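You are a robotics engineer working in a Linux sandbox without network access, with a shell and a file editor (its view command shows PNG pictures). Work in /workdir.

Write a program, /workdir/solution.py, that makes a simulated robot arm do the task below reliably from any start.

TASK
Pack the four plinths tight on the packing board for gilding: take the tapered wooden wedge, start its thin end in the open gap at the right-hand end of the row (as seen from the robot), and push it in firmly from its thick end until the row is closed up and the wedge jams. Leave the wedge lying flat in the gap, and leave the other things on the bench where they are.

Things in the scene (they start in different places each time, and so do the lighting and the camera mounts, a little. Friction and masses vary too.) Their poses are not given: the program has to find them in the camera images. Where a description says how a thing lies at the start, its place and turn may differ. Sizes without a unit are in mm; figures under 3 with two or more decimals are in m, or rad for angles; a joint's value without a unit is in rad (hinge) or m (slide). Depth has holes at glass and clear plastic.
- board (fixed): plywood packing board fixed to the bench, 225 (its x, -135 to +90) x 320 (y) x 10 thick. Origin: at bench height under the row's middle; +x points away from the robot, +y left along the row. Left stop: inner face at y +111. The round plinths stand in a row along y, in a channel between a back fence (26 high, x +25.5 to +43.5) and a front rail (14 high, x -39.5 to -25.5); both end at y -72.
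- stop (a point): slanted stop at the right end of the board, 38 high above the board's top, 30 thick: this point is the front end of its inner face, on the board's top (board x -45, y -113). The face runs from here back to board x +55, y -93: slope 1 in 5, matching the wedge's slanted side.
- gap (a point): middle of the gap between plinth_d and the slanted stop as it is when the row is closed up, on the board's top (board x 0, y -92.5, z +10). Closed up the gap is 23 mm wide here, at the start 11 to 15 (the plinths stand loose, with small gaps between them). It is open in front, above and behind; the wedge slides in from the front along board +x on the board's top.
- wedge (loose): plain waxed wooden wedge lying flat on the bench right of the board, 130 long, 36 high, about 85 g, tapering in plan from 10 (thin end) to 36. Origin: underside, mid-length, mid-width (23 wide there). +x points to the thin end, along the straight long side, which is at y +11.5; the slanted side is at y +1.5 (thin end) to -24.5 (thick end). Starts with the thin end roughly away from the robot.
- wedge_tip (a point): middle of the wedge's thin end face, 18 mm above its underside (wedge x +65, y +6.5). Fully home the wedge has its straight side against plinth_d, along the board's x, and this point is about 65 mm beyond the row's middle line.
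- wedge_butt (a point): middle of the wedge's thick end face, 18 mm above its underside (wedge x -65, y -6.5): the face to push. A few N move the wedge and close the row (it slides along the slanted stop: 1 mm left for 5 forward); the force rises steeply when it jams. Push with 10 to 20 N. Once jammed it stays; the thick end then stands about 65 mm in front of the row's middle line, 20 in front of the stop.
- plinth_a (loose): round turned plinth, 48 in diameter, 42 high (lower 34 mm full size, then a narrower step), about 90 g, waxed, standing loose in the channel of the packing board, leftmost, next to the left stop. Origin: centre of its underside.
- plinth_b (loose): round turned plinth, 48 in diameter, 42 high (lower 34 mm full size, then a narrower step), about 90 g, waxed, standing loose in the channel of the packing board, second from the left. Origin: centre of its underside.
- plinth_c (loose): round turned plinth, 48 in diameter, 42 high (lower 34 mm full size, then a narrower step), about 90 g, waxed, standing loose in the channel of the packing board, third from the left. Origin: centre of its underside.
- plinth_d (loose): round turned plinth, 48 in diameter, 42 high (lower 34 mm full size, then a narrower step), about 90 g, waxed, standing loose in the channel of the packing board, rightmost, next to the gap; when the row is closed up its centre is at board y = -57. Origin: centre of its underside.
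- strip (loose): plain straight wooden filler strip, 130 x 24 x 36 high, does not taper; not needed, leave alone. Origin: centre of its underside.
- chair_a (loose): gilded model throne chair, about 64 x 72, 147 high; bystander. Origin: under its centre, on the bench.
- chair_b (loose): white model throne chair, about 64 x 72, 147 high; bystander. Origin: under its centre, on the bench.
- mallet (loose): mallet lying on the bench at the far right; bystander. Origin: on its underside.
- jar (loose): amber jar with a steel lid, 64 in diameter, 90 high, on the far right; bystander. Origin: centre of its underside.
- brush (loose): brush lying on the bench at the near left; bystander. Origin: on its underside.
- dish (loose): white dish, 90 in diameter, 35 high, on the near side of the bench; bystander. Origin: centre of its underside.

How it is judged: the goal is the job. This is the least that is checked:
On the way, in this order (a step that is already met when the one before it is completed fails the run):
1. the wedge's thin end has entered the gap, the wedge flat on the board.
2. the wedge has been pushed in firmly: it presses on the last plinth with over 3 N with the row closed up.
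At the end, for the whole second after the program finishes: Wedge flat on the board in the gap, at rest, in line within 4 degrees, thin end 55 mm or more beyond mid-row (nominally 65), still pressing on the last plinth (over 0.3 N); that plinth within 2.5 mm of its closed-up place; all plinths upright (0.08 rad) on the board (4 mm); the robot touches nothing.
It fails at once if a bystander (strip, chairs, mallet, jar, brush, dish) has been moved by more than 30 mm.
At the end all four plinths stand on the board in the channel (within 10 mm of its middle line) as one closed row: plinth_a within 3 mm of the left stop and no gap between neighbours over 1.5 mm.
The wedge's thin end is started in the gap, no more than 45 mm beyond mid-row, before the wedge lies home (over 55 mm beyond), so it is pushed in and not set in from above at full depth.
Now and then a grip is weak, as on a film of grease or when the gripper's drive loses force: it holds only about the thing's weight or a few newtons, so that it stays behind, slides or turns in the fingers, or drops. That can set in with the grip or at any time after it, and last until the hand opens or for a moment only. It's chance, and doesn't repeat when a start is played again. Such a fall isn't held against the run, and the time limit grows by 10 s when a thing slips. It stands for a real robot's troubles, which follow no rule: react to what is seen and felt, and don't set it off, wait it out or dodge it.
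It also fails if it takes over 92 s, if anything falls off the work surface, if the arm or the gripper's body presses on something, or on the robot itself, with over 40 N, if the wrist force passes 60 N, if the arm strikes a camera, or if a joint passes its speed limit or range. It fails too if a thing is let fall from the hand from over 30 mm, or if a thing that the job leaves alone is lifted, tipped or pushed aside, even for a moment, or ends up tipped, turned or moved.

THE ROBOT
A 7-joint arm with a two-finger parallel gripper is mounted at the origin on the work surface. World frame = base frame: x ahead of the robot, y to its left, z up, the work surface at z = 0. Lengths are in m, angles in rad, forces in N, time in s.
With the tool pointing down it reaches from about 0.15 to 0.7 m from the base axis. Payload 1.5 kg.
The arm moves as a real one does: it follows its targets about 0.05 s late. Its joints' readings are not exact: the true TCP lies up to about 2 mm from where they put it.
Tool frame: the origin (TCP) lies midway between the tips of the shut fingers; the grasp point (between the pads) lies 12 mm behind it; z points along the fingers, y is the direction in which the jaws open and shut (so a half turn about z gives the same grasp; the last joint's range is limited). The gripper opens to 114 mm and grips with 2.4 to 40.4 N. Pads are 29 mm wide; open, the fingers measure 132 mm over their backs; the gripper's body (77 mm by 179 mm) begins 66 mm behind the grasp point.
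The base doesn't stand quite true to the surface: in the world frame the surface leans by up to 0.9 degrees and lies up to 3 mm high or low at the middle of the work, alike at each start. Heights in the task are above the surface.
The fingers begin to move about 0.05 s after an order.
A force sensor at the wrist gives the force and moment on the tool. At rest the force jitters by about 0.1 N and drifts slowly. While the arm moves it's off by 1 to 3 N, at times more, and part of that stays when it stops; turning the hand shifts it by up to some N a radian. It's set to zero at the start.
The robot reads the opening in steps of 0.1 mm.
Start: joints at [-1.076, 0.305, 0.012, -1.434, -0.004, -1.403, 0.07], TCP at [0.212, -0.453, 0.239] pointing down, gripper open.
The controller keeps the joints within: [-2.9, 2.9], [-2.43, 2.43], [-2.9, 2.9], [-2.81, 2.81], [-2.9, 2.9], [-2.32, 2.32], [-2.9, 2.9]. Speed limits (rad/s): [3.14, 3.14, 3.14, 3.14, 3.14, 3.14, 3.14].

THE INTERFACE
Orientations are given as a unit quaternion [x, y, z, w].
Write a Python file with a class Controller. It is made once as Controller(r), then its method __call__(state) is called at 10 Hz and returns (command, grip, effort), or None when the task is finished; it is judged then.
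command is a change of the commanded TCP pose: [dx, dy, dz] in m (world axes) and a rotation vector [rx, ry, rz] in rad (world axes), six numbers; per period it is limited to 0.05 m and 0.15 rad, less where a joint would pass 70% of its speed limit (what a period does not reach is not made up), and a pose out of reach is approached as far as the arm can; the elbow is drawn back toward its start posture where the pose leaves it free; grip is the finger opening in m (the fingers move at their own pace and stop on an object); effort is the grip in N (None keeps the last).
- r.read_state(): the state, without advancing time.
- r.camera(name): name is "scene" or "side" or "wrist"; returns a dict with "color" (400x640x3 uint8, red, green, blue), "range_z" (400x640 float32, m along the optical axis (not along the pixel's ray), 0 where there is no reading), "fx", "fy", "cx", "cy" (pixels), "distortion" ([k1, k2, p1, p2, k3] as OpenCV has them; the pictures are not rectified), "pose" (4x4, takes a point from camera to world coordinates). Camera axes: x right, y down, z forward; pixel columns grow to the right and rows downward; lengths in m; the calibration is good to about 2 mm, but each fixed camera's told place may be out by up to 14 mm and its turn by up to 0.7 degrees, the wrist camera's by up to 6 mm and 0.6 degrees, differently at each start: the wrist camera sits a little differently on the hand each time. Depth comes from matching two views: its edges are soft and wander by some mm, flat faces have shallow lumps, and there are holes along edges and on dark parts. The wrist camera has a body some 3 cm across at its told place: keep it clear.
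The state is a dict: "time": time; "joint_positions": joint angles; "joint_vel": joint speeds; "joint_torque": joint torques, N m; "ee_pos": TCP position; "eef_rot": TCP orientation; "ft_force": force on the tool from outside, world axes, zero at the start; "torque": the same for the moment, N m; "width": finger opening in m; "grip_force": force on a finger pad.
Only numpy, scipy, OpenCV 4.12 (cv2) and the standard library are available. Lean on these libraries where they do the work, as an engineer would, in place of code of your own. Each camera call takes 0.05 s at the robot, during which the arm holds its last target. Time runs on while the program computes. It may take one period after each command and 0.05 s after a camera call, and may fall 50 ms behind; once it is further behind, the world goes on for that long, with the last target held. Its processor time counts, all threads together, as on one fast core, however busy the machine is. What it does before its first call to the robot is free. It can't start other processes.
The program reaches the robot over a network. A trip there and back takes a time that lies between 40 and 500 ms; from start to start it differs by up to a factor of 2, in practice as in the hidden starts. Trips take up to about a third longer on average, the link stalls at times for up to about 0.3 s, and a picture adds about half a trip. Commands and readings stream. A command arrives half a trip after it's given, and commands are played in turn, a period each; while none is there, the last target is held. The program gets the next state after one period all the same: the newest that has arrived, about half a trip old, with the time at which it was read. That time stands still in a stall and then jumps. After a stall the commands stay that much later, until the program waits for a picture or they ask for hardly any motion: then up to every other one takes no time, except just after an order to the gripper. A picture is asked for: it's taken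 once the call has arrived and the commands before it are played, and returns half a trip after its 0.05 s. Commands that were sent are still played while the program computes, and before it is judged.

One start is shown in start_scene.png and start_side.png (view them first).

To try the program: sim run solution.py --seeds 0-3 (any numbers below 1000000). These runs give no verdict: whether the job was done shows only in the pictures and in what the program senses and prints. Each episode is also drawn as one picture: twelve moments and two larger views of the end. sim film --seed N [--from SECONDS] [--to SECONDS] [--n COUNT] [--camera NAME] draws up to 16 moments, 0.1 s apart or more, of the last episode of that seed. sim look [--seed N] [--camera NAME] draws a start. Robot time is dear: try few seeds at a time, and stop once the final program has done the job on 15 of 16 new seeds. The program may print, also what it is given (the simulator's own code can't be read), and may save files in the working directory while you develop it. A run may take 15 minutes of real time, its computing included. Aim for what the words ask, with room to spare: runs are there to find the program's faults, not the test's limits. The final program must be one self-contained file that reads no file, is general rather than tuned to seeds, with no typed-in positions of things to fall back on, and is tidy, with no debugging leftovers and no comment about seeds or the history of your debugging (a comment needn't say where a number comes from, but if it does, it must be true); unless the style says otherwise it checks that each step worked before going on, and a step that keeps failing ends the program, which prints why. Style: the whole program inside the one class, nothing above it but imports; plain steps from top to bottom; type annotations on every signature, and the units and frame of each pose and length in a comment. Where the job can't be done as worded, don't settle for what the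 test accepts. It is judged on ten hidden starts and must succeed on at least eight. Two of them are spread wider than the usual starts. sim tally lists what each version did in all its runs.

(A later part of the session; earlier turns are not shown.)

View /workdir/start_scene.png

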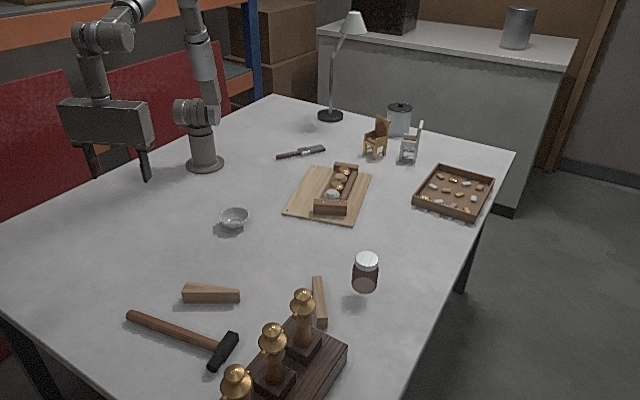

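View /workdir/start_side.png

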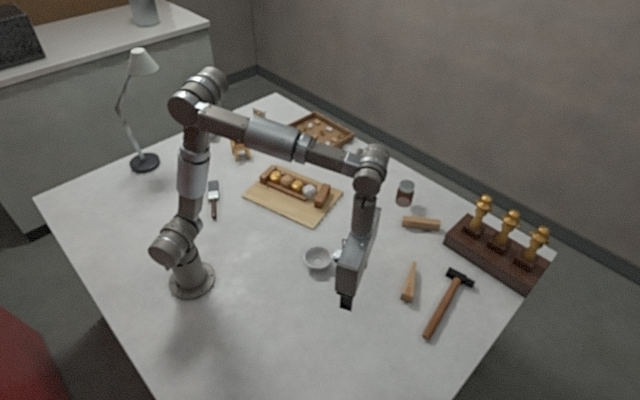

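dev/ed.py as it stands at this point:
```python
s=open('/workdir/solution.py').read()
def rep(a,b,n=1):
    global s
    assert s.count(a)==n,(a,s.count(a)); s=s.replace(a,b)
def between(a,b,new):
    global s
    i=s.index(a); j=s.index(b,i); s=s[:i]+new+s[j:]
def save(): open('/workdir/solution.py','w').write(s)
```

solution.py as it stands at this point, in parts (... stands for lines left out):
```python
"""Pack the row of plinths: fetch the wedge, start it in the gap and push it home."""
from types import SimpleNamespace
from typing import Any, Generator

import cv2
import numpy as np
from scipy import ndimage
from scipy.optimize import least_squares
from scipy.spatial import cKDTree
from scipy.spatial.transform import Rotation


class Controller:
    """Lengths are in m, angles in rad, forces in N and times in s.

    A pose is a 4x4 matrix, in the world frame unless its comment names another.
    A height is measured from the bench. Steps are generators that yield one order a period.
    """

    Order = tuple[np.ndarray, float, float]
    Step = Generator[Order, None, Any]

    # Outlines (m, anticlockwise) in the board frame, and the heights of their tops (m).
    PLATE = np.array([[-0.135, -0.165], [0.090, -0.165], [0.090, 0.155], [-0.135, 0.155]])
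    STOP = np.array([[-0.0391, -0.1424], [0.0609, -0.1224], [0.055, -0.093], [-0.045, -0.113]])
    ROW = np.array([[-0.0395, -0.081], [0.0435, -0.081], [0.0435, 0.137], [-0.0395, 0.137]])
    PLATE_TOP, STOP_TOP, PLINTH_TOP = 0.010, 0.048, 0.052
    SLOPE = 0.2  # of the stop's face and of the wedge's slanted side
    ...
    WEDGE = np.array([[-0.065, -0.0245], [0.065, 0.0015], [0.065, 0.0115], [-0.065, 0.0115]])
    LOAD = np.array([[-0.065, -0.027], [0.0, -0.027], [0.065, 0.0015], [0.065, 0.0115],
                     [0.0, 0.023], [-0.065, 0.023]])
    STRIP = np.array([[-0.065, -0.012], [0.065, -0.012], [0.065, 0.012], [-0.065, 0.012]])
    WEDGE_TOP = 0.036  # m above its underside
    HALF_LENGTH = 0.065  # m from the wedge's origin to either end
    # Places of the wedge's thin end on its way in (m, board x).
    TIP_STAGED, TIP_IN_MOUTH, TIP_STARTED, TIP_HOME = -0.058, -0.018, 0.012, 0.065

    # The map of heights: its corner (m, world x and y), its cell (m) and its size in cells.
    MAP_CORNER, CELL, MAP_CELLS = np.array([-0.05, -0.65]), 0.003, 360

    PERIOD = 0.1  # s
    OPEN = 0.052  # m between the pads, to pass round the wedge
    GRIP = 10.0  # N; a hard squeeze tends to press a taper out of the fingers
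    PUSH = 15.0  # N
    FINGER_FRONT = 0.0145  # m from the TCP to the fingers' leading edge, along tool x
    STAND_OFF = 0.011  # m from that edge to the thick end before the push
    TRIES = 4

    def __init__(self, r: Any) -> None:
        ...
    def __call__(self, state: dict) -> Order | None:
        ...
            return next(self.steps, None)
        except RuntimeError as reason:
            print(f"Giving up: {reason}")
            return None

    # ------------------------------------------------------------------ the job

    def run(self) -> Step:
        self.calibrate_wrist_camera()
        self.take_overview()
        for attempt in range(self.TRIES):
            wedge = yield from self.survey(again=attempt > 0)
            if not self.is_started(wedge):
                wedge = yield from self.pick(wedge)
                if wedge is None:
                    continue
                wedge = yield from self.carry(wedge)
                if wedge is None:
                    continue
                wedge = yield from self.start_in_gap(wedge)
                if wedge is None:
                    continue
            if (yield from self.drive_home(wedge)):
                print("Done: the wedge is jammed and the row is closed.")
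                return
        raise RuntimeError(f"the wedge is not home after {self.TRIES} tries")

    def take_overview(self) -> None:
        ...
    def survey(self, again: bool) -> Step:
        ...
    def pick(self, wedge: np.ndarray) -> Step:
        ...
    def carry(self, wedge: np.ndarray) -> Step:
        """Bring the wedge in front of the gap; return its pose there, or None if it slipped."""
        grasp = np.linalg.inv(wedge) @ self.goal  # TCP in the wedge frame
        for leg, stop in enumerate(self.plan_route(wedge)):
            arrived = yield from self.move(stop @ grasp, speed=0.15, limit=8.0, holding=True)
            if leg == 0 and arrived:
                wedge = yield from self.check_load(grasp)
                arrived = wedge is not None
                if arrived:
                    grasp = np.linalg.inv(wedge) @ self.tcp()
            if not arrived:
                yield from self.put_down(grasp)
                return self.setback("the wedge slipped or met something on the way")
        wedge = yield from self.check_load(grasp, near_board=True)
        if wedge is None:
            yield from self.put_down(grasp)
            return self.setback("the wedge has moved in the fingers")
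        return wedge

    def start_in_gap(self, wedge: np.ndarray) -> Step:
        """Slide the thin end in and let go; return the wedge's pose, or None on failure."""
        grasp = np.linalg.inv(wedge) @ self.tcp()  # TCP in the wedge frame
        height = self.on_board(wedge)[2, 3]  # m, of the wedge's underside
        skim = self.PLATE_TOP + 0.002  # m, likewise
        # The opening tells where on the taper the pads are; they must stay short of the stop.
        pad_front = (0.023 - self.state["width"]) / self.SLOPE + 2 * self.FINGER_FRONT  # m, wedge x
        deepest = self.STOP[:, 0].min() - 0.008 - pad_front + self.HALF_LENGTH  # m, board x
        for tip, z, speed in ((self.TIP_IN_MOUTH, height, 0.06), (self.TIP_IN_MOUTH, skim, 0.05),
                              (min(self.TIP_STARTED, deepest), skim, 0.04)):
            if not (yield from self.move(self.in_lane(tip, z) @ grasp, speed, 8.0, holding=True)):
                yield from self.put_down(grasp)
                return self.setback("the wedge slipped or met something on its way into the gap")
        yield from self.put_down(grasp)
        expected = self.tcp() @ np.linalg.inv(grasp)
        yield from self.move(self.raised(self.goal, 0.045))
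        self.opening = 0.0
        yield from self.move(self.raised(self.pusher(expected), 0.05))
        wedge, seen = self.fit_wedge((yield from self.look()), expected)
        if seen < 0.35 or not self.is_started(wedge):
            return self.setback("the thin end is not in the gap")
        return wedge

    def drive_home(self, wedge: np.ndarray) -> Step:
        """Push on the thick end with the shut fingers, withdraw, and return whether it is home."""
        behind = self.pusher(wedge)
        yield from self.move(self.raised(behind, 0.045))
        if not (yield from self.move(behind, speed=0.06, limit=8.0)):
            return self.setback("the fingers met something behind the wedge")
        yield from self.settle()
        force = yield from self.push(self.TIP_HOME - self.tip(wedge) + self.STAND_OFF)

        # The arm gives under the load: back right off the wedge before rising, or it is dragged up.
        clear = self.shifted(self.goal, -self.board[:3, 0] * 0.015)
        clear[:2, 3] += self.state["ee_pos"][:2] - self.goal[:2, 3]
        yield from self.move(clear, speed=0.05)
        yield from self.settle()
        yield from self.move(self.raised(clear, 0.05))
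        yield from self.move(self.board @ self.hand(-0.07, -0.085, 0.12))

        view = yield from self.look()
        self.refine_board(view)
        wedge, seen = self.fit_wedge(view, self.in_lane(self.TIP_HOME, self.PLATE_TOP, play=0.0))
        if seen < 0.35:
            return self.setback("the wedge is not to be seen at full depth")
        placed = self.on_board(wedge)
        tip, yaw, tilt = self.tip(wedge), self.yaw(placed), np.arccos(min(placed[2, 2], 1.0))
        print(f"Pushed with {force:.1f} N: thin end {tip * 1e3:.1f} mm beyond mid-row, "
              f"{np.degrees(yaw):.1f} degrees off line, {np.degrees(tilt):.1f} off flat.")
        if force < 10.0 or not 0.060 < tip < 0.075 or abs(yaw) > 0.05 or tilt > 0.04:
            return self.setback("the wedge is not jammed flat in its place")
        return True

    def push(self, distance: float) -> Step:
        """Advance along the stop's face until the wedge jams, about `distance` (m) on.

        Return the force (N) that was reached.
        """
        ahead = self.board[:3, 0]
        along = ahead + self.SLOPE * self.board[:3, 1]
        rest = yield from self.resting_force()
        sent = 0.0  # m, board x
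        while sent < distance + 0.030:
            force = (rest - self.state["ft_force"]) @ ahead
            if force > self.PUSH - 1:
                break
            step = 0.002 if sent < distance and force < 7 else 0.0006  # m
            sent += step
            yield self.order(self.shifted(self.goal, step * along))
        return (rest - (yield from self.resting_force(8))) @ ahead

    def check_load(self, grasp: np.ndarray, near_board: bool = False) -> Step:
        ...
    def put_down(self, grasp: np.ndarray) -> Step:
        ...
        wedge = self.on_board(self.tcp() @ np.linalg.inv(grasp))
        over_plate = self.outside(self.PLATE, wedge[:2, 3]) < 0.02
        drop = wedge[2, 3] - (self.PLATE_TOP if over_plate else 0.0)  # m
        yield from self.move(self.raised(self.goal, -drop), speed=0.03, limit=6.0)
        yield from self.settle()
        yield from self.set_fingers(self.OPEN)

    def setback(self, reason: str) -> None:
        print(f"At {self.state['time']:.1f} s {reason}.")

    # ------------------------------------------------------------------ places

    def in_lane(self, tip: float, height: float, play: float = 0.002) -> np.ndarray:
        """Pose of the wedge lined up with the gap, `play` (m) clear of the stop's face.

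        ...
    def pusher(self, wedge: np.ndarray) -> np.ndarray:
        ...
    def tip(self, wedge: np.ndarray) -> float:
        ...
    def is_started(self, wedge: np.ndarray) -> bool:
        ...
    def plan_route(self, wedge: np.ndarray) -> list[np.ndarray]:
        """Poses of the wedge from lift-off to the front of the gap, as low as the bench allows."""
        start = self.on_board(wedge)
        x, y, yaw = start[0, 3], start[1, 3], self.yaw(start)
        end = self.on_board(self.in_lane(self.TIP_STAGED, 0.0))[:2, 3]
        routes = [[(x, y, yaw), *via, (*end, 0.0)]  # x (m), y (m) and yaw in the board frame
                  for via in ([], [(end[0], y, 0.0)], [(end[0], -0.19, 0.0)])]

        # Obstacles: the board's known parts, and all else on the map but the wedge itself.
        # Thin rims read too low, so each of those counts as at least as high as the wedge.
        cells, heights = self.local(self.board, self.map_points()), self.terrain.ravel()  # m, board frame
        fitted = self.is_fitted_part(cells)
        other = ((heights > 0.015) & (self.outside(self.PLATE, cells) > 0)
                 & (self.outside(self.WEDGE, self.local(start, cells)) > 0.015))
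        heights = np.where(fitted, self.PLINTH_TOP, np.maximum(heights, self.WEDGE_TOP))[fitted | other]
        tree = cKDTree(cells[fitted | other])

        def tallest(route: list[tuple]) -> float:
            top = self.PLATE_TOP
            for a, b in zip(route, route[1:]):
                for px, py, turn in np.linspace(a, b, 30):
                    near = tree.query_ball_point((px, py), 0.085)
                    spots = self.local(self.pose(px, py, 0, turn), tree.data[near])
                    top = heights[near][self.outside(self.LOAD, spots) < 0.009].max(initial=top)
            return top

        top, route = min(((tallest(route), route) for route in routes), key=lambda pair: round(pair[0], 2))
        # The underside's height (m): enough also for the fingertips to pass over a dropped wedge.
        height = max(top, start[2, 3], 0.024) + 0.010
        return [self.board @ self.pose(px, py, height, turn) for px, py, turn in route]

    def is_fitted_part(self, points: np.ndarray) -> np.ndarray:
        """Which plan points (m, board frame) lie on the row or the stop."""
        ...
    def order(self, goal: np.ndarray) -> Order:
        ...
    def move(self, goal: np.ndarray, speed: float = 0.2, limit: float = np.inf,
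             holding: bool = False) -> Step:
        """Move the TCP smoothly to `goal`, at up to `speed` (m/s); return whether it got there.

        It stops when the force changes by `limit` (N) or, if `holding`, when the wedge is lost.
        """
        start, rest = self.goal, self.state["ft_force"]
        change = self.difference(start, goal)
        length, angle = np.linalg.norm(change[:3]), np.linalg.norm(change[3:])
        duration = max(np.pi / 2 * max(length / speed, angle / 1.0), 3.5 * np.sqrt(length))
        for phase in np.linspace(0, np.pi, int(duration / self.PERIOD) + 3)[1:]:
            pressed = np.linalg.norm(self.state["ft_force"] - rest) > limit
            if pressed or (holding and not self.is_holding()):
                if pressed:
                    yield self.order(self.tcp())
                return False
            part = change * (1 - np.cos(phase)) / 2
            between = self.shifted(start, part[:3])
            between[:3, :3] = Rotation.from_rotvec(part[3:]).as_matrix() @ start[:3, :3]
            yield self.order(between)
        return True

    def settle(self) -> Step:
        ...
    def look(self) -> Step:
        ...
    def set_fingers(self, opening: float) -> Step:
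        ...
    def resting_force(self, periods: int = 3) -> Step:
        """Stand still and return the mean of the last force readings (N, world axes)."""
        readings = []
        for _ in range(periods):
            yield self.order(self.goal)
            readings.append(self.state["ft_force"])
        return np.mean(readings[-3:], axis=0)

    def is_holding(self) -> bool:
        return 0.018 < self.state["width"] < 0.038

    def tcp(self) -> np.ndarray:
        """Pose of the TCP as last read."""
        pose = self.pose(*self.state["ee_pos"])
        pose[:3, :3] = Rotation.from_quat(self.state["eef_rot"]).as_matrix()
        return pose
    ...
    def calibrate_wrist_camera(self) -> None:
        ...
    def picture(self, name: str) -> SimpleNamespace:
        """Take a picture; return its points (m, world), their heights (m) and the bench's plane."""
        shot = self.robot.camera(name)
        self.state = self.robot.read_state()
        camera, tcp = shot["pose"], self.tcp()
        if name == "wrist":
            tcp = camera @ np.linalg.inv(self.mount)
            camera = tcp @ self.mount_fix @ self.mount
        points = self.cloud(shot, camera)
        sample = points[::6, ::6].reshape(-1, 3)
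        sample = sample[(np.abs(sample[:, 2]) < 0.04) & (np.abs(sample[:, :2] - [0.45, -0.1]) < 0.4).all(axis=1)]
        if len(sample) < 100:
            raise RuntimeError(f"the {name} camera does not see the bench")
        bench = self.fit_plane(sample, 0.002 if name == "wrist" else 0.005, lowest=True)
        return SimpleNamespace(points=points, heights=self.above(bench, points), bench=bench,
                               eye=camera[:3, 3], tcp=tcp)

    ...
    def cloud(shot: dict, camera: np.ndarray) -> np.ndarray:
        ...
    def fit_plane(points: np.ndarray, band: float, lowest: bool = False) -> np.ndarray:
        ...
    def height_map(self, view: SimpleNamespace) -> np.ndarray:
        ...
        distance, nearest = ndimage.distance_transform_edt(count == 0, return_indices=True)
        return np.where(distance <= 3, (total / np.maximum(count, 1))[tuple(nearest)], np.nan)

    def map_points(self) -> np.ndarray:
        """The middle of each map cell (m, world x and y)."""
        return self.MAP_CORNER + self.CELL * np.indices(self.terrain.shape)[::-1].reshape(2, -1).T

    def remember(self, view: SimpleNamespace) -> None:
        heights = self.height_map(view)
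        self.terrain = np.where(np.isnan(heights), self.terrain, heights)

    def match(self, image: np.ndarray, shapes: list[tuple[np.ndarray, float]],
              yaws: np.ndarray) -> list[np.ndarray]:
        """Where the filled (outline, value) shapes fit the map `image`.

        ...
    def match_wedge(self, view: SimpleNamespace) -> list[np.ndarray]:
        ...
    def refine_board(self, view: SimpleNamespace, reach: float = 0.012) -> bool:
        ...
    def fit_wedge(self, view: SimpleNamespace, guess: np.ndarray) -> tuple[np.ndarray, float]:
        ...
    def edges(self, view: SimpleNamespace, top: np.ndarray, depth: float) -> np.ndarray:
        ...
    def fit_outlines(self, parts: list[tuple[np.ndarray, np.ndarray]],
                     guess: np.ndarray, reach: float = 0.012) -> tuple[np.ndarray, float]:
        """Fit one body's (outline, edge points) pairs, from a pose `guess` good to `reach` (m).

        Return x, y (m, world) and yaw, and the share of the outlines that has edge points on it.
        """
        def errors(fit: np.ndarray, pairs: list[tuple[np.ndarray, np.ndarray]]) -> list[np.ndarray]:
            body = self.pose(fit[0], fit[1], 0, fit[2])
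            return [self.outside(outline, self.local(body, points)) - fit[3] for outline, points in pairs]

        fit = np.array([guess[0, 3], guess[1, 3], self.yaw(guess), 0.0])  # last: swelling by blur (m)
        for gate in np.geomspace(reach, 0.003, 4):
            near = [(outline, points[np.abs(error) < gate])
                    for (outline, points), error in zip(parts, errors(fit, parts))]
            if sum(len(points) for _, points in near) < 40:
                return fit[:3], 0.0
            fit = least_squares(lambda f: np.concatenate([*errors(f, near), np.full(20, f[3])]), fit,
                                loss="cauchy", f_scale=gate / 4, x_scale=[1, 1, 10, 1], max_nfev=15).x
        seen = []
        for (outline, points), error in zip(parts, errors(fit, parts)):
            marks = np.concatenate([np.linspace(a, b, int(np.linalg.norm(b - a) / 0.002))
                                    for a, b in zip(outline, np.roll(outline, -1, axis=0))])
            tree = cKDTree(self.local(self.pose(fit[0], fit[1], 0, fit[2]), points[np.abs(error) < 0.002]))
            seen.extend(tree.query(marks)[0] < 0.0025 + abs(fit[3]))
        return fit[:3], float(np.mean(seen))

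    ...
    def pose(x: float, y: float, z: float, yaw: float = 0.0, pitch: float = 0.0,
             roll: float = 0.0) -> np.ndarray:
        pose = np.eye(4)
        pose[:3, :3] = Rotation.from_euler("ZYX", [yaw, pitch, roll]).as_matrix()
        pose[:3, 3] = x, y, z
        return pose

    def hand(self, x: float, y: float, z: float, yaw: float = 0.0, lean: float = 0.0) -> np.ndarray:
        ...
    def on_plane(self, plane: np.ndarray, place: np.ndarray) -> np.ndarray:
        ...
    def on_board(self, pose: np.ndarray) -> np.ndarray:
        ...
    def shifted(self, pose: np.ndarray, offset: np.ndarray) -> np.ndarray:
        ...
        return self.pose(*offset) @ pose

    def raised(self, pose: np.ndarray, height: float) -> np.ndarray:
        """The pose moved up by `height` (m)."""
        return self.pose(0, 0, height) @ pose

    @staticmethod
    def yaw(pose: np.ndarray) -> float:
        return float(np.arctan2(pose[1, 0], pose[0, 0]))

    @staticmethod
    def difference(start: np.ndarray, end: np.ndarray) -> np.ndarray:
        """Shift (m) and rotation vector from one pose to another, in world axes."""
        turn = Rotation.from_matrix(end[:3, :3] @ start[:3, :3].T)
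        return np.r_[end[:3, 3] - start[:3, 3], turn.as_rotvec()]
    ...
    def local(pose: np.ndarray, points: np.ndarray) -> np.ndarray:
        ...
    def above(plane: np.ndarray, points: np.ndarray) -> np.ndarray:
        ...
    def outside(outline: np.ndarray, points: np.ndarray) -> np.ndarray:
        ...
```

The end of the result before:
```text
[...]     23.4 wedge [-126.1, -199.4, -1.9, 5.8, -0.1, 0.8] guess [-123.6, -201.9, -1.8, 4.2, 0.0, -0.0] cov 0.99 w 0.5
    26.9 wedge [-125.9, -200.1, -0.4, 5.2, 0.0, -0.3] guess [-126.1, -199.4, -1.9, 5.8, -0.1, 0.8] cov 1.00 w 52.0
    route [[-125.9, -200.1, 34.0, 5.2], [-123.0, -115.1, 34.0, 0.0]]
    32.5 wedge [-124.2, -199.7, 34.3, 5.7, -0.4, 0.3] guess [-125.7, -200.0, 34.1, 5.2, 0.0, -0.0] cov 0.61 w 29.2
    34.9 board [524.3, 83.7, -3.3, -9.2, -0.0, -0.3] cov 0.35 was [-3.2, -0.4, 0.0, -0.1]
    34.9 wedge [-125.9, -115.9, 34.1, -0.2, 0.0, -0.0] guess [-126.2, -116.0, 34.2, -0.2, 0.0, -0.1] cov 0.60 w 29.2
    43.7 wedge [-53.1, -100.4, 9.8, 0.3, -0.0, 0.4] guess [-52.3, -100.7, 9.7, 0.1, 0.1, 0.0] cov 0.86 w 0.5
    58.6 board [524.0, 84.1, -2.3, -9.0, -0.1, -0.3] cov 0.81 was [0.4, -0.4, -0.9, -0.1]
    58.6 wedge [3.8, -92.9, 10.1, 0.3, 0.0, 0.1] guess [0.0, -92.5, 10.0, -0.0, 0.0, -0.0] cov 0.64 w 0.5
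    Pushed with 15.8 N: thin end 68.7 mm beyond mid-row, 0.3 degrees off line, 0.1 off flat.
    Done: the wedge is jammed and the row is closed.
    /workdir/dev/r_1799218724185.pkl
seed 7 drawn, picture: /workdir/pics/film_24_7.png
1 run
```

```bash
cd /workdir/dev; python3 - <<'E'
from ed import *
rep('''"""Pack the row of plinths: fetch the wedge, start it in the gap and push it home."""\n''','')
rep('''    """Lengths are in m, angles''','''    """Packs the row of plinths: fetches the wedge, starts it in the gap and pushes it home.

    Lengths are in m, angles''')
rep("OPEN = 0.052","OPEN = 0.048")
rep("    Order = tuple[np.ndarray, float, float]\n","    Order = tuple[np.ndarray, float, float]  # TCP change (m, rad; world axes), opening (m), grip (N)\n")
rep("        top, route = min(((tallest(route), route) for route in routes), key=lambda pair: round(pair[0], 2))\n",
"        tops = [tallest(route) for route in routes]  # m\n        best = int(np.argmin(tops))\n")
rep("height = max(top, start[2, 3], 0.024)","height = max(tops[best], start[2, 3], 0.024)")
rep("for px, py, turn in route]","for px, py, turn in routes[best]]")
rep("""        def tallest(route: list[tuple]) -> float:
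""","""        def tallest(route: list[tuple]) -> float:
            \"\"\"Height (m) of the tallest thing that the wedge and fingers would pass over.\"\"\"
""")
rep("""        fit = np.array([guess[0, 3]""","""        def residuals(fit: np.ndarray, pairs: list[tuple[np.ndarray, np.ndarray]]) -> np.ndarray:
            return np.concatenate([*errors(fit, pairs), np.full(20, fit[3])])  # keeps the swelling small

        fit = np.array([guess[0, 3]""")
between("            fit = least_squares(","        seen = []","""            fit = least_squares(residuals, fit, args=(near,), loss="cauchy", f_scale=gate / 4,
                                x_scale=[1, 1, 10, 1], max_nfev=15).x
""")
rep("""            pressed = np.linalg.norm(self.state["ft_force"] - rest) > limit
            if pressed or (holding and not self.is_holding()):
                if pressed:
                    yield self.order(self.tcp())
                return False
""","""            if np.linalg.norm(self.state["ft_force"] - rest) > limit:
                yield self.order(self.tcp())
                return False
            if holding and not self.is_holding():
                return False
""")
rep("""            if not self.is_started(wedge):
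                wedge = yield from self.pick(wedge)
                if wedge is None:
                    continue
                wedge = yield from self.carry(wedge)
                if wedge is None:
                    continue
                wedge = yield from self.start_in_gap(wedge)
                if wedge is None:
                    continue
            if (yield from self.drive_home(wedge)):
""","""            if not self.is_started(wedge):
                wedge = yield from self.pick(wedge)
                if wedge is not None:
                    wedge = yield from self.carry(wedge)
                if wedge is not None:
                    wedge = yield from self.start_in_gap(wedge)
            if wedge is not None and (yield from self.drive_home(wedge)):
""")
rep("""    def run(self) -> Step:
""","""    def run(self) -> Step:
        \"\"\"The whole job. After a setback it starts over from wherever the wedge then lies.\"\"\"
""")
between("        grasp = np.linalg.inv(wedge) @ self.goal  # TCP in the wedge frame","    def start_in_gap",'''        grasp = np.linalg.inv(wedge) @ self.goal  # TCP in the wedge frame
        lifted, *onward = self.plan_route(wedge)
        yield from self.move(lifted @ grasp, speed=0.15, limit=8.0, holding=True)
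        wedge = yield from self.check_load(grasp)
        if wedge is None:
            yield from self.put_down(grasp)
            return self.setback("the wedge did not come up with the fingers")

        grasp = np.linalg.inv(wedge) @ self.tcp()
        for waypoint in onward:
            if not (yield from self.move(waypoint @ grasp, speed=0.15, limit=8.0, holding=True)):
                yield from self.put_down(grasp)
                return self.setback("the wedge slipped or met something on the way")
        wedge = yield from self.check_load(grasp, near_board=True)
        if wedge is None:
            yield from self.put_down(grasp)
            return self.setback("the wedge has slipped in the fingers")
        return wedge

''')
rep("""    def setback(self, reason: str) -> None:
""","""    def setback(self, reason: str) -> None:
        \"\"\"Say why a step failed; the step hands on the None as its result.\"\"\"
""")
rep("""    def is_holding(self) -> bool:
""","""    def is_holding(self) -> bool:
        \"\"\"Whether the opening (m) is that of the wedge's middle or thick part.\"\"\"
""")
rep("""    def remember(self, view: SimpleNamespace) -> None:
""","""    def remember(self, view: SimpleNamespace) -> None:
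        \"\"\"Enter what a view shows in the map of heights.\"\"\"
""")
rep("""             roll: float = 0.0) -> np.ndarray:
""","""             roll: float = 0.0) -> np.ndarray:
        \"\"\"Pose from a position (m) and angles, in whichever frame they are given.\"\"\"
""")
rep("""    def yaw(pose: np.ndarray) -> float:
""","""    def yaw(pose: np.ndarray) -> float:
        \"\"\"Heading of a pose's x axis in the frame in which it is given.\"\"\"
""")
rep("""        sample = sample[(np.abs(sample[:, 2]) < 0.04) & (np.abs(sample[:, :2] - [0.45, -0.1]) < 0.4).all(axis=1)]
""","""        in_reach = (sample[:, 0] > 0.1) & (np.linalg.norm(sample[:, :2], axis=1) < 0.85)
        sample = sample[in_reach & (np.abs(sample[:, 2]) < 0.04)]
""")
rep('''"""Take a picture; return its points (m, world), their heights (m) and the bench's plane."""''','''"""Take a picture and return it as a view.

        A view has a point (m, world) and a height (m) for each pixel, the bench's plane, and the
        camera's position (m, world) and the TCP's pose at that moment.
        """''')
rep("        ahead = self.board[:3, 0]\n","        ahead = self.board[:3, 0]  # world axes\n")
rep("""        clear = self.shifted(self.goal, -self.board[:3, 0] * 0.015)
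        clear[:2, 3] += self.state["ee_pos"][:2] - self.goal[:2, 3]
""","""        clear = self.goal.copy()
        clear[:2, 3] = self.state["ee_pos"][:2] - 0.015 * self.board[:2, 0]  # m, world
""")
rep("yield from self.move(self.board @ self.hand(-0.07, -0.085, 0.12))","yield from self.move(self.board @ self.hand(-0.07, -0.085, 0.12))  # m, board frame")
rep("placed = self.on_board(wedge)\n","placed = self.on_board(wedge)  # board frame\n")
save()
E
cd ..; awk 'length>110{print FILENAME": "FNR": "length}' solution.py; cat solution.py
```

```text
solution.py: 296: 111
from types import SimpleNamespace
from typing import Any, Generator

import cv2
import numpy as np
from scipy import ndimage
from scipy.optimize import least_squares
from scipy.spatial import cKDTree
from scipy.spatial.transform import Rotation


class Controller:
    """Packs the row of plinths: fetches the wedge, starts it in the gap and pushes it home.

    Lengths are in m, angles in rad, forces in N and times in s.

    A pose is a 4x4 matrix, in the world frame unless its comment names another.
    A height is measured from the bench. Steps are generators that yield one order a period.
    """

    Order = tuple[np.ndarray, float, float]  # TCP change (m, rad; world axes), opening (m), grip (N)
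    Step = Generator[Order, None, Any]

    # Outlines (m, anticlockwise) in the board frame, and the heights of their tops (m).
    PLATE = np.array([[-0.135, -0.165], [0.090, -0.165], [0.090, 0.155], [-0.135, 0.155]])
    STOP = np.array([[-0.0391, -0.1424], [0.0609, -0.1224], [0.055, -0.093], [-0.045, -0.113]])
    ROW = np.array([[-0.0395, -0.081], [0.0435, -0.081], [0.0435, 0.137], [-0.0395, 0.137]])
    PLATE_TOP, STOP_TOP, PLINTH_TOP = 0.010, 0.048, 0.052
    SLOPE = 0.2  # of the stop's face and of the wedge's slanted side

    # Outlines (m, anticlockwise) in their own frames: the wedge, it with the fingers on, the strip.
    WEDGE = np.array([[-0.065, -0.0245], [0.065, 0.0015], [0.065, 0.0115], [-0.065, 0.0115]])
    LOAD = np.array([[-0.065, -0.027], [0.0, -0.027], [0.065, 0.0015], [0.065, 0.0115],
                     [0.0, 0.023], [-0.065, 0.023]])
    STRIP = np.array([[-0.065, -0.012], [0.065, -0.012], [0.065, 0.012], [-0.065, 0.012]])
    WEDGE_TOP = 0.036  # m above its underside
    HALF_LENGTH = 0.065  # m from the wedge's origin to either end

    # Places of the wedge's thin end on its way in (m, board x).
    TIP_STAGED, TIP_IN_MOUTH, TIP_STARTED, TIP_HOME = -0.058, -0.018, 0.012, 0.065

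    # The map of heights: its corner (m, world x and y), its cell (m) and its size in cells.
    MAP_CORNER, CELL, MAP_CELLS = np.array([-0.05, -0.65]), 0.003, 360

    PERIOD = 0.1  # s
    OPEN = 0.048  # m between the pads, to pass round the wedge
    GRIP = 10.0  # N; a hard squeeze tends to press a taper out of the fingers
    PUSH = 15.0  # N
    FINGER_FRONT = 0.0145  # m from the TCP to the fingers' leading edge, along tool x
    STAND_OFF = 0.011  # m from that edge to the thick end before the push
    TRIES = 4

    def __init__(self, r: Any) -> None:
        self.robot = r
        self.state = r.read_state()
        self.goal = self.tcp()  # commanded pose of the TCP
        self.opening = 0.114  # m, commanded
        self.mount = np.eye(4)  # wrist camera's told pose in the tool frame
        self.mount_fix = np.eye(4)  # correction to it, in the tool frame
        self.board = np.eye(4)  # pose of the board
        self.terrain = np.zeros((self.MAP_CELLS,) * 2)  # the map of heights (m)
        self.steps = self.run()

    def __call__(self, state: dict) -> Order | None:
        self.state = state
        try:
            return next(self.steps, None)
        except RuntimeError as reason:
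            print(f"Giving up: {reason}")
            return None

    # ------------------------------------------------------------------ the job

    def run(self) -> Step:
        """The whole job. After a setback it starts over from wherever the wedge then lies."""
        self.calibrate_wrist_camera()
        self.take_overview()
        for attempt in range(self.TRIES):
            wedge = yield from self.survey(again=attempt > 0)
            if not self.is_started(wedge):
                wedge = yield from self.pick(wedge)
                if wedge is not None:
                    wedge = yield from self.carry(wedge)
                if wedge is not None:
                    wedge = yield from self.start_in_gap(wedge)
            if wedge is not None and (yield from self.drive_home(wedge)):
                print("Done: the wedge is jammed and the row is closed.")
                return
        raise RuntimeError(f"the wedge is not home after {self.TRIES} tries")

    def take_overview(self) -> None:
        """Get the board's rough pose and a first map of the bench from the scene camera."""
        view = self.picture("scene")
        heights = self.height_map(view)
        shapes = [(self.PLATE, self.PLATE_TOP), (self.ROW, 0.8 * self.PLINTH_TOP), (self.STOP, self.STOP_TOP)]
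        places = self.match(np.where(heights < 0.06, heights, 0.0), shapes, np.radians(np.arange(-60, 61, 3)))
        self.board = self.on_plane(view.bench, places[0])
        # Things are widened by this camera's uncertainty, and unseen places count as occupied.
        self.terrain = ndimage.maximum_filter(np.nan_to_num(heights, nan=self.WEDGE_TOP), 11)

    def survey(self, again: bool) -> Step:
        """Look down on the board and the bench to its right; return the wedge's pose.

        When looking `again` after a setback, begin with a closer look at where the hand is.
        """
        x, y = (self.board @ [-0.08, -0.17, 0, 1])[:2]  # m, world: beside the board's right end
        x = min(x, 0.47)  # stay well within reach
        viewpoints = [(x + dx, y + dy, 0.32)  # TCP (m, world)
                      for dx, dy in ((0.0, 0.0), (-0.11, -0.12), (0.09, -0.12), (-0.11, 0.08))]
        if again:
            viewpoints.insert(0, (max(self.goal[0, 3] - 0.11, 0.22), self.goal[1, 3], 0.22))
            yield from self.move(self.raised(self.goal, 0.06))
        self.opening = 0.0  # shut fingers hide the least
        board_seen = again
        for viewpoint in viewpoints:
            yield from self.move(self.hand(*viewpoint, lean=0.1), speed=0.35)
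            view = yield from self.look()
            board_seen = board_seen or self.refine_board(view, reach=0.03)
            if not board_seen:
                continue
            self.remember(view)
            for guess in self.match_wedge(view):
                wedge, seen = self.fit_wedge(view, guess)
                if seen > 0.75 or (seen > 0.35 and self.is_started(wedge)):
                    return wedge
        raise RuntimeError("no wedge is to be seen lying flat" if board_seen else "no board is to be seen")

    def pick(self, wedge: np.ndarray) -> Step:
        """Grip the wedge near its centre of mass; return its pose, or None on failure."""
        grasp = self.hand(-0.018, -0.0018, 0.018, yaw=np.arctan(self.SLOPE) / 2)  # wedge frame
        self.opening = self.OPEN
        yield from self.move(self.raised(wedge @ grasp, 0.10), speed=0.3)
        view = yield from self.look()
        self.remember(view)
        wedge, seen = self.fit_wedge(view, wedge)
        if seen < 0.8:
            return self.setback("the thing under the hand is not shaped like the wedge")
        yield from self.move(self.raised(wedge @ grasp, 0.035))
        if not (yield from self.move(wedge @ grasp, speed=0.06, limit=8.0)):
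            return self.setback("the fingers met something on the way down")
        yield from self.settle()
        yield from self.set_fingers(0.0)
        if not self.is_holding():
            yield from self.set_fingers(self.OPEN)
            return self.setback("the fingers did not close on the wedge")
        return wedge

    def carry(self, wedge: np.ndarray) -> Step:
        """Bring the wedge in front of the gap; return its pose there, or None if it slipped."""
        grasp = np.linalg.inv(wedge) @ self.goal  # TCP in the wedge frame
        lifted, *onward = self.plan_route(wedge)
        yield from self.move(lifted @ grasp, speed=0.15, limit=8.0, holding=True)
        wedge = yield from self.check_load(grasp)
        if wedge is None:
            yield from self.put_down(grasp)
            return self.setback("the wedge did not come up with the fingers")

        grasp = np.linalg.inv(wedge) @ self.tcp()
        for waypoint in onward:
            if not (yield from self.move(waypoint @ grasp, speed=0.15, limit=8.0, holding=True)):
                yield from self.put_down(grasp)
                return self.setback("the wedge slipped or met something on the way")
        wedge = yield from self.check_load(grasp, near_board=True)
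        if wedge is None:
            yield from self.put_down(grasp)
            return self.setback("the wedge has slipped in the fingers")
        return wedge

    def start_in_gap(self, wedge: np.ndarray) -> Step:
        """Slide the thin end in and let go; return the wedge's pose, or None on failure."""
        grasp = np.linalg.inv(wedge) @ self.tcp()  # TCP in the wedge frame
        height = self.on_board(wedge)[2, 3]  # m, of the wedge's underside
        skim = self.PLATE_TOP + 0.002  # m, likewise
        # The opening tells where on the taper the pads are; they must stay short of the stop.
        pad_front = (0.023 - self.state["width"]) / self.SLOPE + 2 * self.FINGER_FRONT  # m, wedge x
        deepest = self.STOP[:, 0].min() - 0.008 - pad_front + self.HALF_LENGTH  # m, board x
        for tip, z, speed in ((self.TIP_IN_MOUTH, height, 0.06), (self.TIP_IN_MOUTH, skim, 0.05),
                              (min(self.TIP_STARTED, deepest), skim, 0.04)):
            if not (yield from self.move(self.in_lane(tip, z) @ grasp, speed, 8.0, holding=True)):
                yield from self.put_down(grasp)
                return self.setback("the wedge slipped or met something on its way into the gap")
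        yield from self.put_down(grasp)
        expected = self.tcp() @ np.linalg.inv(grasp)
        yield from self.move(self.raised(self.goal, 0.045))
        self.opening = 0.0
        yield from self.move(self.raised(self.pusher(expected), 0.05))
        wedge, seen = self.fit_wedge((yield from self.look()), expected)
        if seen < 0.35 or not self.is_started(wedge):
            return self.setback("the thin end is not in the gap")
        return wedge

    def drive_home(self, wedge: np.ndarray) -> Step:
        """Push on the thick end with the shut fingers, withdraw, and return whether it is home."""
        behind = self.pusher(wedge)
        yield from self.move(self.raised(behind, 0.045))
        if not (yield from self.move(behind, speed=0.06, limit=8.0)):
            return self.setback("the fingers met something behind the wedge")
        yield from self.settle()
        force = yield from self.push(self.TIP_HOME - self.tip(wedge) + self.STAND_OFF)

        # The arm gives under the load: back right off the wedge before rising, or it is dragged up.
        clear = self.goal.copy()
        clear[:2, 3] = self.state["ee_pos"][:2] - 0.015 * self.board[:2, 0]  # m, world
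        yield from self.move(clear, speed=0.05)
        yield from self.settle()
        yield from self.move(self.raised(clear, 0.05))
        yield from self.move(self.board @ self.hand(-0.07, -0.085, 0.12))  # m, board frame

        view = yield from self.look()
        self.refine_board(view)
        wedge, seen = self.fit_wedge(view, self.in_lane(self.TIP_HOME, self.PLATE_TOP, play=0.0))
        if seen < 0.35:
            return self.setback("the wedge is not to be seen at full depth")
        placed = self.on_board(wedge)  # board frame
        tip, yaw, tilt = self.tip(wedge), self.yaw(placed), np.arccos(min(placed[2, 2], 1.0))
        print(f"Pushed with {force:.1f} N: thin end {tip * 1e3:.1f} mm beyond mid-row, "
              f"{np.degrees(yaw):.1f} degrees off line, {np.degrees(tilt):.1f} off flat.")
        if force < 10.0 or not 0.060 < tip < 0.075 or abs(yaw) > 0.05 or tilt > 0.04:
            return self.setback("the wedge is not jammed flat in its place")
        return True

    def push(self, distance: float) -> Step:
        """Advance along the stop's face until the wedge jams, about `distance` (m) on.

        Return the force (N) that was reached.
        """
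        ahead = self.board[:3, 0]  # world axes
        along = ahead + self.SLOPE * self.board[:3, 1]
        rest = yield from self.resting_force()
        sent = 0.0  # m, board x
        while sent < distance + 0.030:
            force = (rest - self.state["ft_force"]) @ ahead
            if force > self.PUSH - 1:
                break
            step = 0.002 if sent < distance and force < 7 else 0.0006  # m
            sent += step
            yield self.order(self.shifted(self.goal, step * along))
        return (rest - (yield from self.resting_force(8))) @ ahead

    def check_load(self, grasp: np.ndarray, near_board: bool = False) -> Step:
        """Return the held wedge's pose, or None if it has left `grasp` (TCP in the wedge frame)."""
        view = yield from self.look()
        if near_board:
            self.refine_board(view)
        wedge, seen = self.fit_wedge(view, view.tcp @ np.linalg.inv(grasp))
        if seen < 0.4 or not self.is_holding():
            return None
        in_hand = np.linalg.inv(view.tcp) @ wedge  # wedge in the tool frame
        slip = grasp @ in_hand  # wedge in the frame in which it was expected
        if abs(slip[2, 3]) > 0.006 or abs(slip[0, 3]) > 0.010 or slip[2, 2] < np.cos(0.15):
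            return None
        return self.tcp() @ in_hand

    def put_down(self, grasp: np.ndarray) -> Step:
        """Lower the wedge, held with the TCP at `grasp` (wedge frame), onto what is below; let go."""
        yield from self.settle()
        if self.state["width"] < 0.005:  # it has dropped out already
            return
        wedge = self.on_board(self.tcp() @ np.linalg.inv(grasp))
        over_plate = self.outside(self.PLATE, wedge[:2, 3]) < 0.02
        drop = wedge[2, 3] - (self.PLATE_TOP if over_plate else 0.0)  # m
        yield from self.move(self.raised(self.goal, -drop), speed=0.03, limit=6.0)
        yield from self.settle()
        yield from self.set_fingers(self.OPEN)

    def setback(self, reason: str) -> None:
        """Say why a step failed; the step hands on the None as its result."""
        print(f"At {self.state['time']:.1f} s {reason}.")

    # ------------------------------------------------------------------ places

    def in_lane(self, tip: float, height: float, play: float = 0.002) -> np.ndarray:
        """Pose of the wedge lined up with the gap, `play` (m) clear of the stop's face.

        Its thin end is at `tip` (m, board x) and its underside at `height` (m).
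        """
        x = tip - self.HALF_LENGTH
        return self.board @ self.pose(x, -0.0925 + self.SLOPE * x + play, height)

    def pusher(self, wedge: np.ndarray) -> np.ndarray:
        """Pose of the TCP just behind the thick end, leaning so that the fingertips touch first."""
        x, y = (self.on_board(wedge) @ [-self.HALF_LENGTH, -0.0065, 0, 1])[:2]  # m, board frame
        return self.board @ self.hand(x - self.FINGER_FRONT - self.STAND_OFF,
                                      y - self.SLOPE * self.STAND_OFF, self.PLATE_TOP + 0.011, lean=0.08)

    def tip(self, wedge: np.ndarray) -> float:
        """How far the thin end is beyond mid-row (m, board x)."""
< truncated lines 289-395 >
...          stopped = self.state["time"] > before["time"] and abs(width - before["width"]) < 0.0003
            if abs(width - opening) < 0.002 or (count > 7 and stopped):
                return
            before = self.state
            yield self.order(self.goal)

    def resting_force(self, periods: int = 3) -> Step:
        """Stand still and return the mean of the last force readings (N, world axes)."""
        readings = []
        for _ in range(periods):
            yield self.order(self.goal)
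            readings.append(self.state["ft_force"])
        return np.mean(readings[-3:], axis=0)

    def is_holding(self) -> bool:
        """Whether the opening (m) is that of the wedge's middle or thick part."""
        return 0.018 < self.state["width"] < 0.038

    def tcp(self) -> np.ndarray:
        """Pose of the TCP as last read."""
        pose = self.pose(*self.state["ee_pos"])
        pose[:3, :3] = Rotation.from_quat(self.state["eef_rot"]).as_matrix()
        return pose

    # ------------------------------------------------------------------ vision

    def calibrate_wrist_camera(self) -> None:
        """Find the camera's sideways error on the hand: the open pads lie either side of the TCP."""
        shot = self.robot.camera("wrist")
        self.state = self.robot.read_state()
        self.mount = np.linalg.inv(self.tcp()) @ shot["pose"]
        x, y, z = self.cloud(shot, self.mount).reshape(-1, 3).T  # m, tool frame
        pads = (np.abs(x) < 0.008) & (np.abs(z + 0.028) < 0.014) & (np.abs(np.abs(y) - 0.057) < 0.012)
        left, right = y[pads & (y > 0)], y[pads & (y < 0)]
        if min(len(left), len(right)) < 50:
            raise RuntimeError("the wrist camera does not see the fingers")
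        self.mount_fix = self.pose(0, -(np.median(left) + np.median(right)) / 2, 0)

    def picture(self, name: str) -> SimpleNamespace:
        """Take a picture and return it as a view.

        A view has a point (m, world) and a height (m) for each pixel, the bench's plane, and the
        camera's position (m, world) and the TCP's pose at that moment.
        """
        shot = self.robot.camera(name)
        self.state = self.robot.read_state()
        camera, tcp = shot["pose"], self.tcp()
        if name == "wrist":
            tcp = camera @ np.linalg.inv(self.mount)
            camera = tcp @ self.mount_fix @ self.mount
        points = self.cloud(shot, camera)
        sample = points[::6, ::6].reshape(-1, 3)
        in_reach = (sample[:, 0] > 0.1) & (np.linalg.norm(sample[:, :2], axis=1) < 0.85)
        sample = sample[in_reach & (np.abs(sample[:, 2]) < 0.04)]
        if len(sample) < 100:
            raise RuntimeError(f"the {name} camera does not see the bench")
        bench = self.fit_plane(sample, 0.002 if name == "wrist" else 0.005, lowest=True)
        return SimpleNamespace(points=points, heights=self.above(bench, points), bench=bench,
                               eye=camera[:3, 3], tcp=tcp)

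    @staticmethod
    def cloud(shot: dict, camera: np.ndarray) -> np.ndarray:
        """A point (m) for each pixel, in the frame in which the `camera` pose is given."""
        holes = shot["range_z"] <= 0
        nearest = ndimage.distance_transform_edt(holes, return_distances=False, return_indices=True)
        depth = cv2.medianBlur(shot["range_z"][tuple(nearest)], 3)
        matrix = np.array([[shot["fx"], 0, shot["cx"]], [0, shot["fy"], shot["cy"]], [0, 0, 1]])
        rays, _ = cv2.initInverseRectificationMap(
            matrix, shot["distortion"], None, np.eye(3), depth.shape[::-1], cv2.CV_32FC2)
        return cv2.transform(np.dstack([rays * depth[..., None], depth]), camera[:3])

    @staticmethod
    def fit_plane(points: np.ndarray, band: float, lowest: bool = False) -> np.ndarray:
        """The plane z = a x + b y + c within `band` (m) of most points; if `lowest`, few lie below."""
        design = np.c_[points[:, :2], np.ones(len(points))]
        triples = np.random.default_rng(0).integers(len(points), size=(150, 3))
        planes = (np.linalg.pinv(design[triples]) @ points[triples, 2:])[..., 0]
        errors = points[:, 2] - planes @ design.T
        scores = (np.abs(errors) < band).sum(axis=1) - 5 * lowest * (errors < -2.5 * band).sum(axis=1)
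        plane = planes[np.argmax(scores)]
        for _ in range(3):
            close = np.abs(points[:, 2] - design @ plane) < band
            plane = np.linalg.lstsq(design[close], points[close, 2], rcond=None)[0]
        return plane

    def height_map(self, view: SimpleNamespace) -> np.ndarray:
        """Heights (m) on the map's grid, rows along world y; NaN where unseen or behind the hand."""
        tall = cv2.dilate(np.uint8(view.heights > 0.10), np.ones((9, 9), np.uint8)) > 0
        cells = np.rint((view.points[..., :2] - self.MAP_CORNER) / self.CELL).astype(int)
        use = ~tall & (view.heights > -0.02) & ((cells >= 0) & (cells < self.MAP_CELLS)).all(axis=2)
        index = cells[use] @ [1, self.MAP_CELLS]
        count, total = (np.bincount(index, weights, self.MAP_CELLS ** 2).reshape(self.terrain.shape)
                        for weights in (None, view.heights[use]))
        distance, nearest = ndimage.distance_transform_edt(count == 0, return_indices=True)
        return np.where(distance <= 3, (total / np.maximum(count, 1))[tuple(nearest)], np.nan)

    def map_points(self) -> np.ndarray:
        """The middle of each map cell (m, world x and y)."""
        return self.MAP_CORNER + self.CELL * np.indices(self.terrain.shape)[::-1].reshape(2, -1).T

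    def remember(self, view: SimpleNamespace) -> None:
        """Enter what a view shows in the map of heights."""
        heights = self.height_map(view)
        self.terrain = np.where(np.isnan(heights), self.terrain, heights)

    def match(self, image: np.ndarray, shapes: list[tuple[np.ndarray, float]],
              yaws: np.ndarray) -> list[np.ndarray]:
        """Where the filled (outline, value) shapes fit the map `image`.

        Return distinct places, best first, each as x, y (m, world) and yaw.
        """
        low, high = shapes[0][0].min(axis=0) - 0.009, shapes[0][0].max(axis=0) + 0.009
        grid = np.stack(np.meshgrid(*(np.arange(a, b, self.CELL) for a, b in zip(low, high))), axis=2)
        template = np.zeros(grid.shape[:2], np.float32)
        for outline, value in shapes:
            template[self.outside(outline, grid) < 0] = value
        found = []
        for yaw in yaws:
            turn = cv2.getRotationMatrix2D((self.MAP_CELLS / 2,) * 2, np.degrees(yaw), 1.0)
            turned = cv2.warpAffine(np.float32(image), turn, image.shape)
            cost, _, corner, _ = cv2.minMaxLoc(cv2.matchTemplate(turned, template, cv2.TM_SQDIFF))
            origin = cv2.invertAffineTransform(turn) @ [*(corner - low / self.CELL), 1]
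            found.append((cost, *(self.MAP_CORNER + self.CELL * origin), yaw))
        places = []
        for place in np.array(sorted(found))[:, 1:]:
            if all(np.linalg.norm(place[:2] - other[:2]) > 0.04 or np.cos(place[2] - other[2]) < 0
                   for other in places):
                places.append(place)
        return places

    def match_wedge(self, view: SimpleNamespace) -> list[np.ndarray]:
        """Rough poses at which the wedge may lie, the likeliest first."""
        heights = self.height_map(view)
        cells = self.local(self.board, self.map_points()).reshape(*heights.shape, 2)
        tops = (heights > 0.024) & (heights < 0.065) & ~self.is_fitted_part(cells)
        places = self.match(tops, [(self.WEDGE, 1.0)], np.radians(np.arange(-180, 180, 5)))
        return [self.on_plane(view.bench, place) for place in places[:5]]

    def refine_board(self, view: SimpleNamespace, reach: float = 0.012) -> bool:
        """Fit the board to its plate's and stop's edges within `reach` (m); return whether it fits."""
        parts = [(outline, self.edges(view, view.bench + [0, 0, top], depth))
                 for outline, top, depth in ((self.PLATE, self.PLATE_TOP, 0.005),
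                                             (self.STOP, self.STOP_TOP, 0.008))]
        place, seen = self.fit_outlines(parts, self.board, reach)
        if seen > 0.2:
            self.board = self.on_plane(view.bench, place)
        return seen > 0.2

    def fit_wedge(self, view: SimpleNamespace, guess: np.ndarray) -> tuple[np.ndarray, float]:
        """Pose of the wedge near `guess`, and the share of its outline that is seen.

        The share is zero for a thing on the bench whose edges fit the straight strip better.
        """
        ceiling = self.on_board(guess)[2, 3] + self.WEDGE_TOP + 0.028  # m, height
        points = view.points[(view.heights > 0.022) & (view.heights < ceiling)]
        points = points[self.outside(self.WEDGE, self.local(guess, points[:, :2])) < -0.003]
        if len(points) < 100:
            return guess, 0.0
        top = self.fit_plane(points[::1 + len(points) // 2000], 0.0015)
        if np.linalg.norm(top[:2]) > 0.45:
            return guess, 0.0
        edges, start = self.edges(view, top, 0.007), guess @ self.pose(0, 0, self.WEDGE_TOP)
        place, seen = self.fit_outlines([(self.WEDGE, edges)], start)
        wedge = self.on_plane(top, place) @ self.pose(0, 0, -self.WEDGE_TOP)
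        on_bench = self.above(view.bench, wedge[:3, 3]) < 0.005
        if on_bench and self.fit_outlines([(self.STRIP, edges)], start)[1] > seen:
            return wedge, 0.0
        return wedge, seen

    def edges(self, view: SimpleNamespace, top: np.ndarray, depth: float) -> np.ndarray:
        """Points (m, world x and y) where faces in the plane `top` fall away by over `depth` (m)."""
        rise = np.float32(self.above(top, view.points))
        brink = ((rise > -depth) & (cv2.erode(rise, np.ones((3, 3), np.uint8)) <= -depth)
                 & (cv2.dilate(rise, np.ones((7, 7), np.uint8)) < 0.005))
        eye_rise = self.above(top, view.eye)
        reach = (eye_rise + depth / 2) / (eye_rise - rise[brink])
        return (view.eye + (view.points[brink] - view.eye) * reach[:, None])[:, :2]

    def fit_outlines(self, parts: list[tuple[np.ndarray, np.ndarray]],
                     guess: np.ndarray, reach: float = 0.012) -> tuple[np.ndarray, float]:
        """Fit one body's (outline, edge points) pairs, from a pose `guess` good to `reach` (m).

        Return x, y (m, world) and yaw, and the share of the outlines that has edge points on it.
        """
        def errors(fit: np.ndarray, pairs: list[tuple[np.ndarray, np.ndarray]]) -> list[np.ndarray]:
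            body = self.pose(fit[0], fit[1], 0, fit[2])
            return [self.outside(outline, self.local(body, points)) - fit[3] for outline, points in pairs]

        def residuals(fit: np.ndarray, pairs: list[tuple[np.ndarray, np.ndarray]]) -> np.ndarray:
            return np.concatenate([*errors(fit, pairs), np.full(20, fit[3])])  # keeps the swelling small

        fit = np.array([guess[0, 3], guess[1, 3], self.yaw(guess), 0.0])  # last: swelling by blur (m)
        for gate in np.geomspace(reach, 0.003, 4):
            near = [(outline, points[np.abs(error) < gate])
                    for (outline, points), error in zip(parts, errors(fit, parts))]
            if sum(len(points) for _, points in near) < 40:
                return fit[:3], 0.0
            fit = least_squares(residuals, fit, args=(near,), loss="cauchy", f_scale=gate / 4,
                                x_scale=[1, 1, 10, 1], max_nfev=15).x
        seen = []
        for (outline, points), error in zip(parts, errors(fit, parts)):
            marks = np.concatenate([np.linspace(a, b, int(np.linalg.norm(b - a) / 0.002))
                                    for a, b in zip(outline, np.roll(outline, -1, axis=0))])
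            tree = cKDTree(self.local(self.pose(fit[0], fit[1], 0, fit[2]), points[np.abs(error) < 0.002]))
            seen.extend(tree.query(marks)[0] < 0.0025 + abs(fit[3]))
        return fit[:3], float(np.mean(seen))

    # ------------------------------------------------------------------ geometry

    @staticmethod
    def pose(x: float, y: float, z: float, yaw: float = 0.0, pitch: float = 0.0,
             roll: float = 0.0) -> np.ndarray:
        """Pose from a position (m) and angles, in whichever frame they are given."""
        pose = np.eye(4)
        pose[:3, :3] = Rotation.from_euler("ZYX", [yaw, pitch, roll]).as_matrix()
        pose[:3, 3] = x, y, z
        return pose

    def hand(self, x: float, y: float, z: float, yaw: float = 0.0, lean: float = 0.0) -> np.ndarray:
        """Pose of the TCP pointing down, tips ahead by `lean`, in the frame of x, y, z (m) and yaw."""
        return self.pose(x, y, z, yaw, -lean, np.pi)

    def on_plane(self, plane: np.ndarray, place: np.ndarray) -> np.ndarray:
        """Pose of a thing that lies on `plane` at `place`: x, y (m, world) and yaw."""
        x, y, yaw = place
        uphill = plane[:2] @ [np.cos(yaw), np.sin(yaw)]
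        sideways = plane[:2] @ [-np.sin(yaw), np.cos(yaw)]
        return self.pose(x, y, plane @ [x, y, 1], yaw, -np.arctan(uphill), np.arctan(sideways))

    def on_board(self, pose: np.ndarray) -> np.ndarray:
        """A world pose in the board frame."""
        return np.linalg.inv(self.board) @ pose

    def shifted(self, pose: np.ndarray, offset: np.ndarray) -> np.ndarray:
        """The pose moved by `offset` (m, world axes)."""
        return self.pose(*offset) @ pose

    def raised(self, pose: np.ndarray, height: float) -> np.ndarray:
        """The pose moved up by `height` (m)."""
        return self.pose(0, 0, height) @ pose

    @staticmethod
    def yaw(pose: np.ndarray) -> float:
        """Heading of a pose's x axis in the frame in which it is given."""
        return float(np.arctan2(pose[1, 0], pose[0, 0]))

    @staticmethod
    def difference(start: np.ndarray, end: np.ndarray) -> np.ndarray:
        """Shift (m) and rotation vector from one pose to another, in world axes."""
        turn = Rotation.from_matrix(end[:3, :3] @ start[:3, :3].T)
        return np.r_[end[:3, 3] - start[:3, 3], turn.as_rotvec()]

    @staticmethod
    def local(pose: np.ndarray, points: np.ndarray) -> np.ndarray:
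        """Plan points (m) in the frame of a nearly level pose."""
        return (points - pose[:2, 3]) @ pose[:2, :2]

    @staticmethod
    def above(plane: np.ndarray, points: np.ndarray) -> np.ndarray:
        """Height (m) of points over the plane z = a x + b y + c."""
        return points @ [-plane[0], -plane[1], 1] - plane[2]

    @staticmethod
    def outside(outline: np.ndarray, points: np.ndarray) -> np.ndarray:
        """How far (m) plan points lie beyond the sides of a convex outline; negative inside."""
        sides = np.roll(outline, -1, axis=0) - outline
        normals = sides[:, ::-1] * [1, -1] / np.linalg.norm(sides, axis=1, keepdims=True)
        return (points @ normals.T - (outline * normals).sum(axis=1)).max(axis=-1)
```

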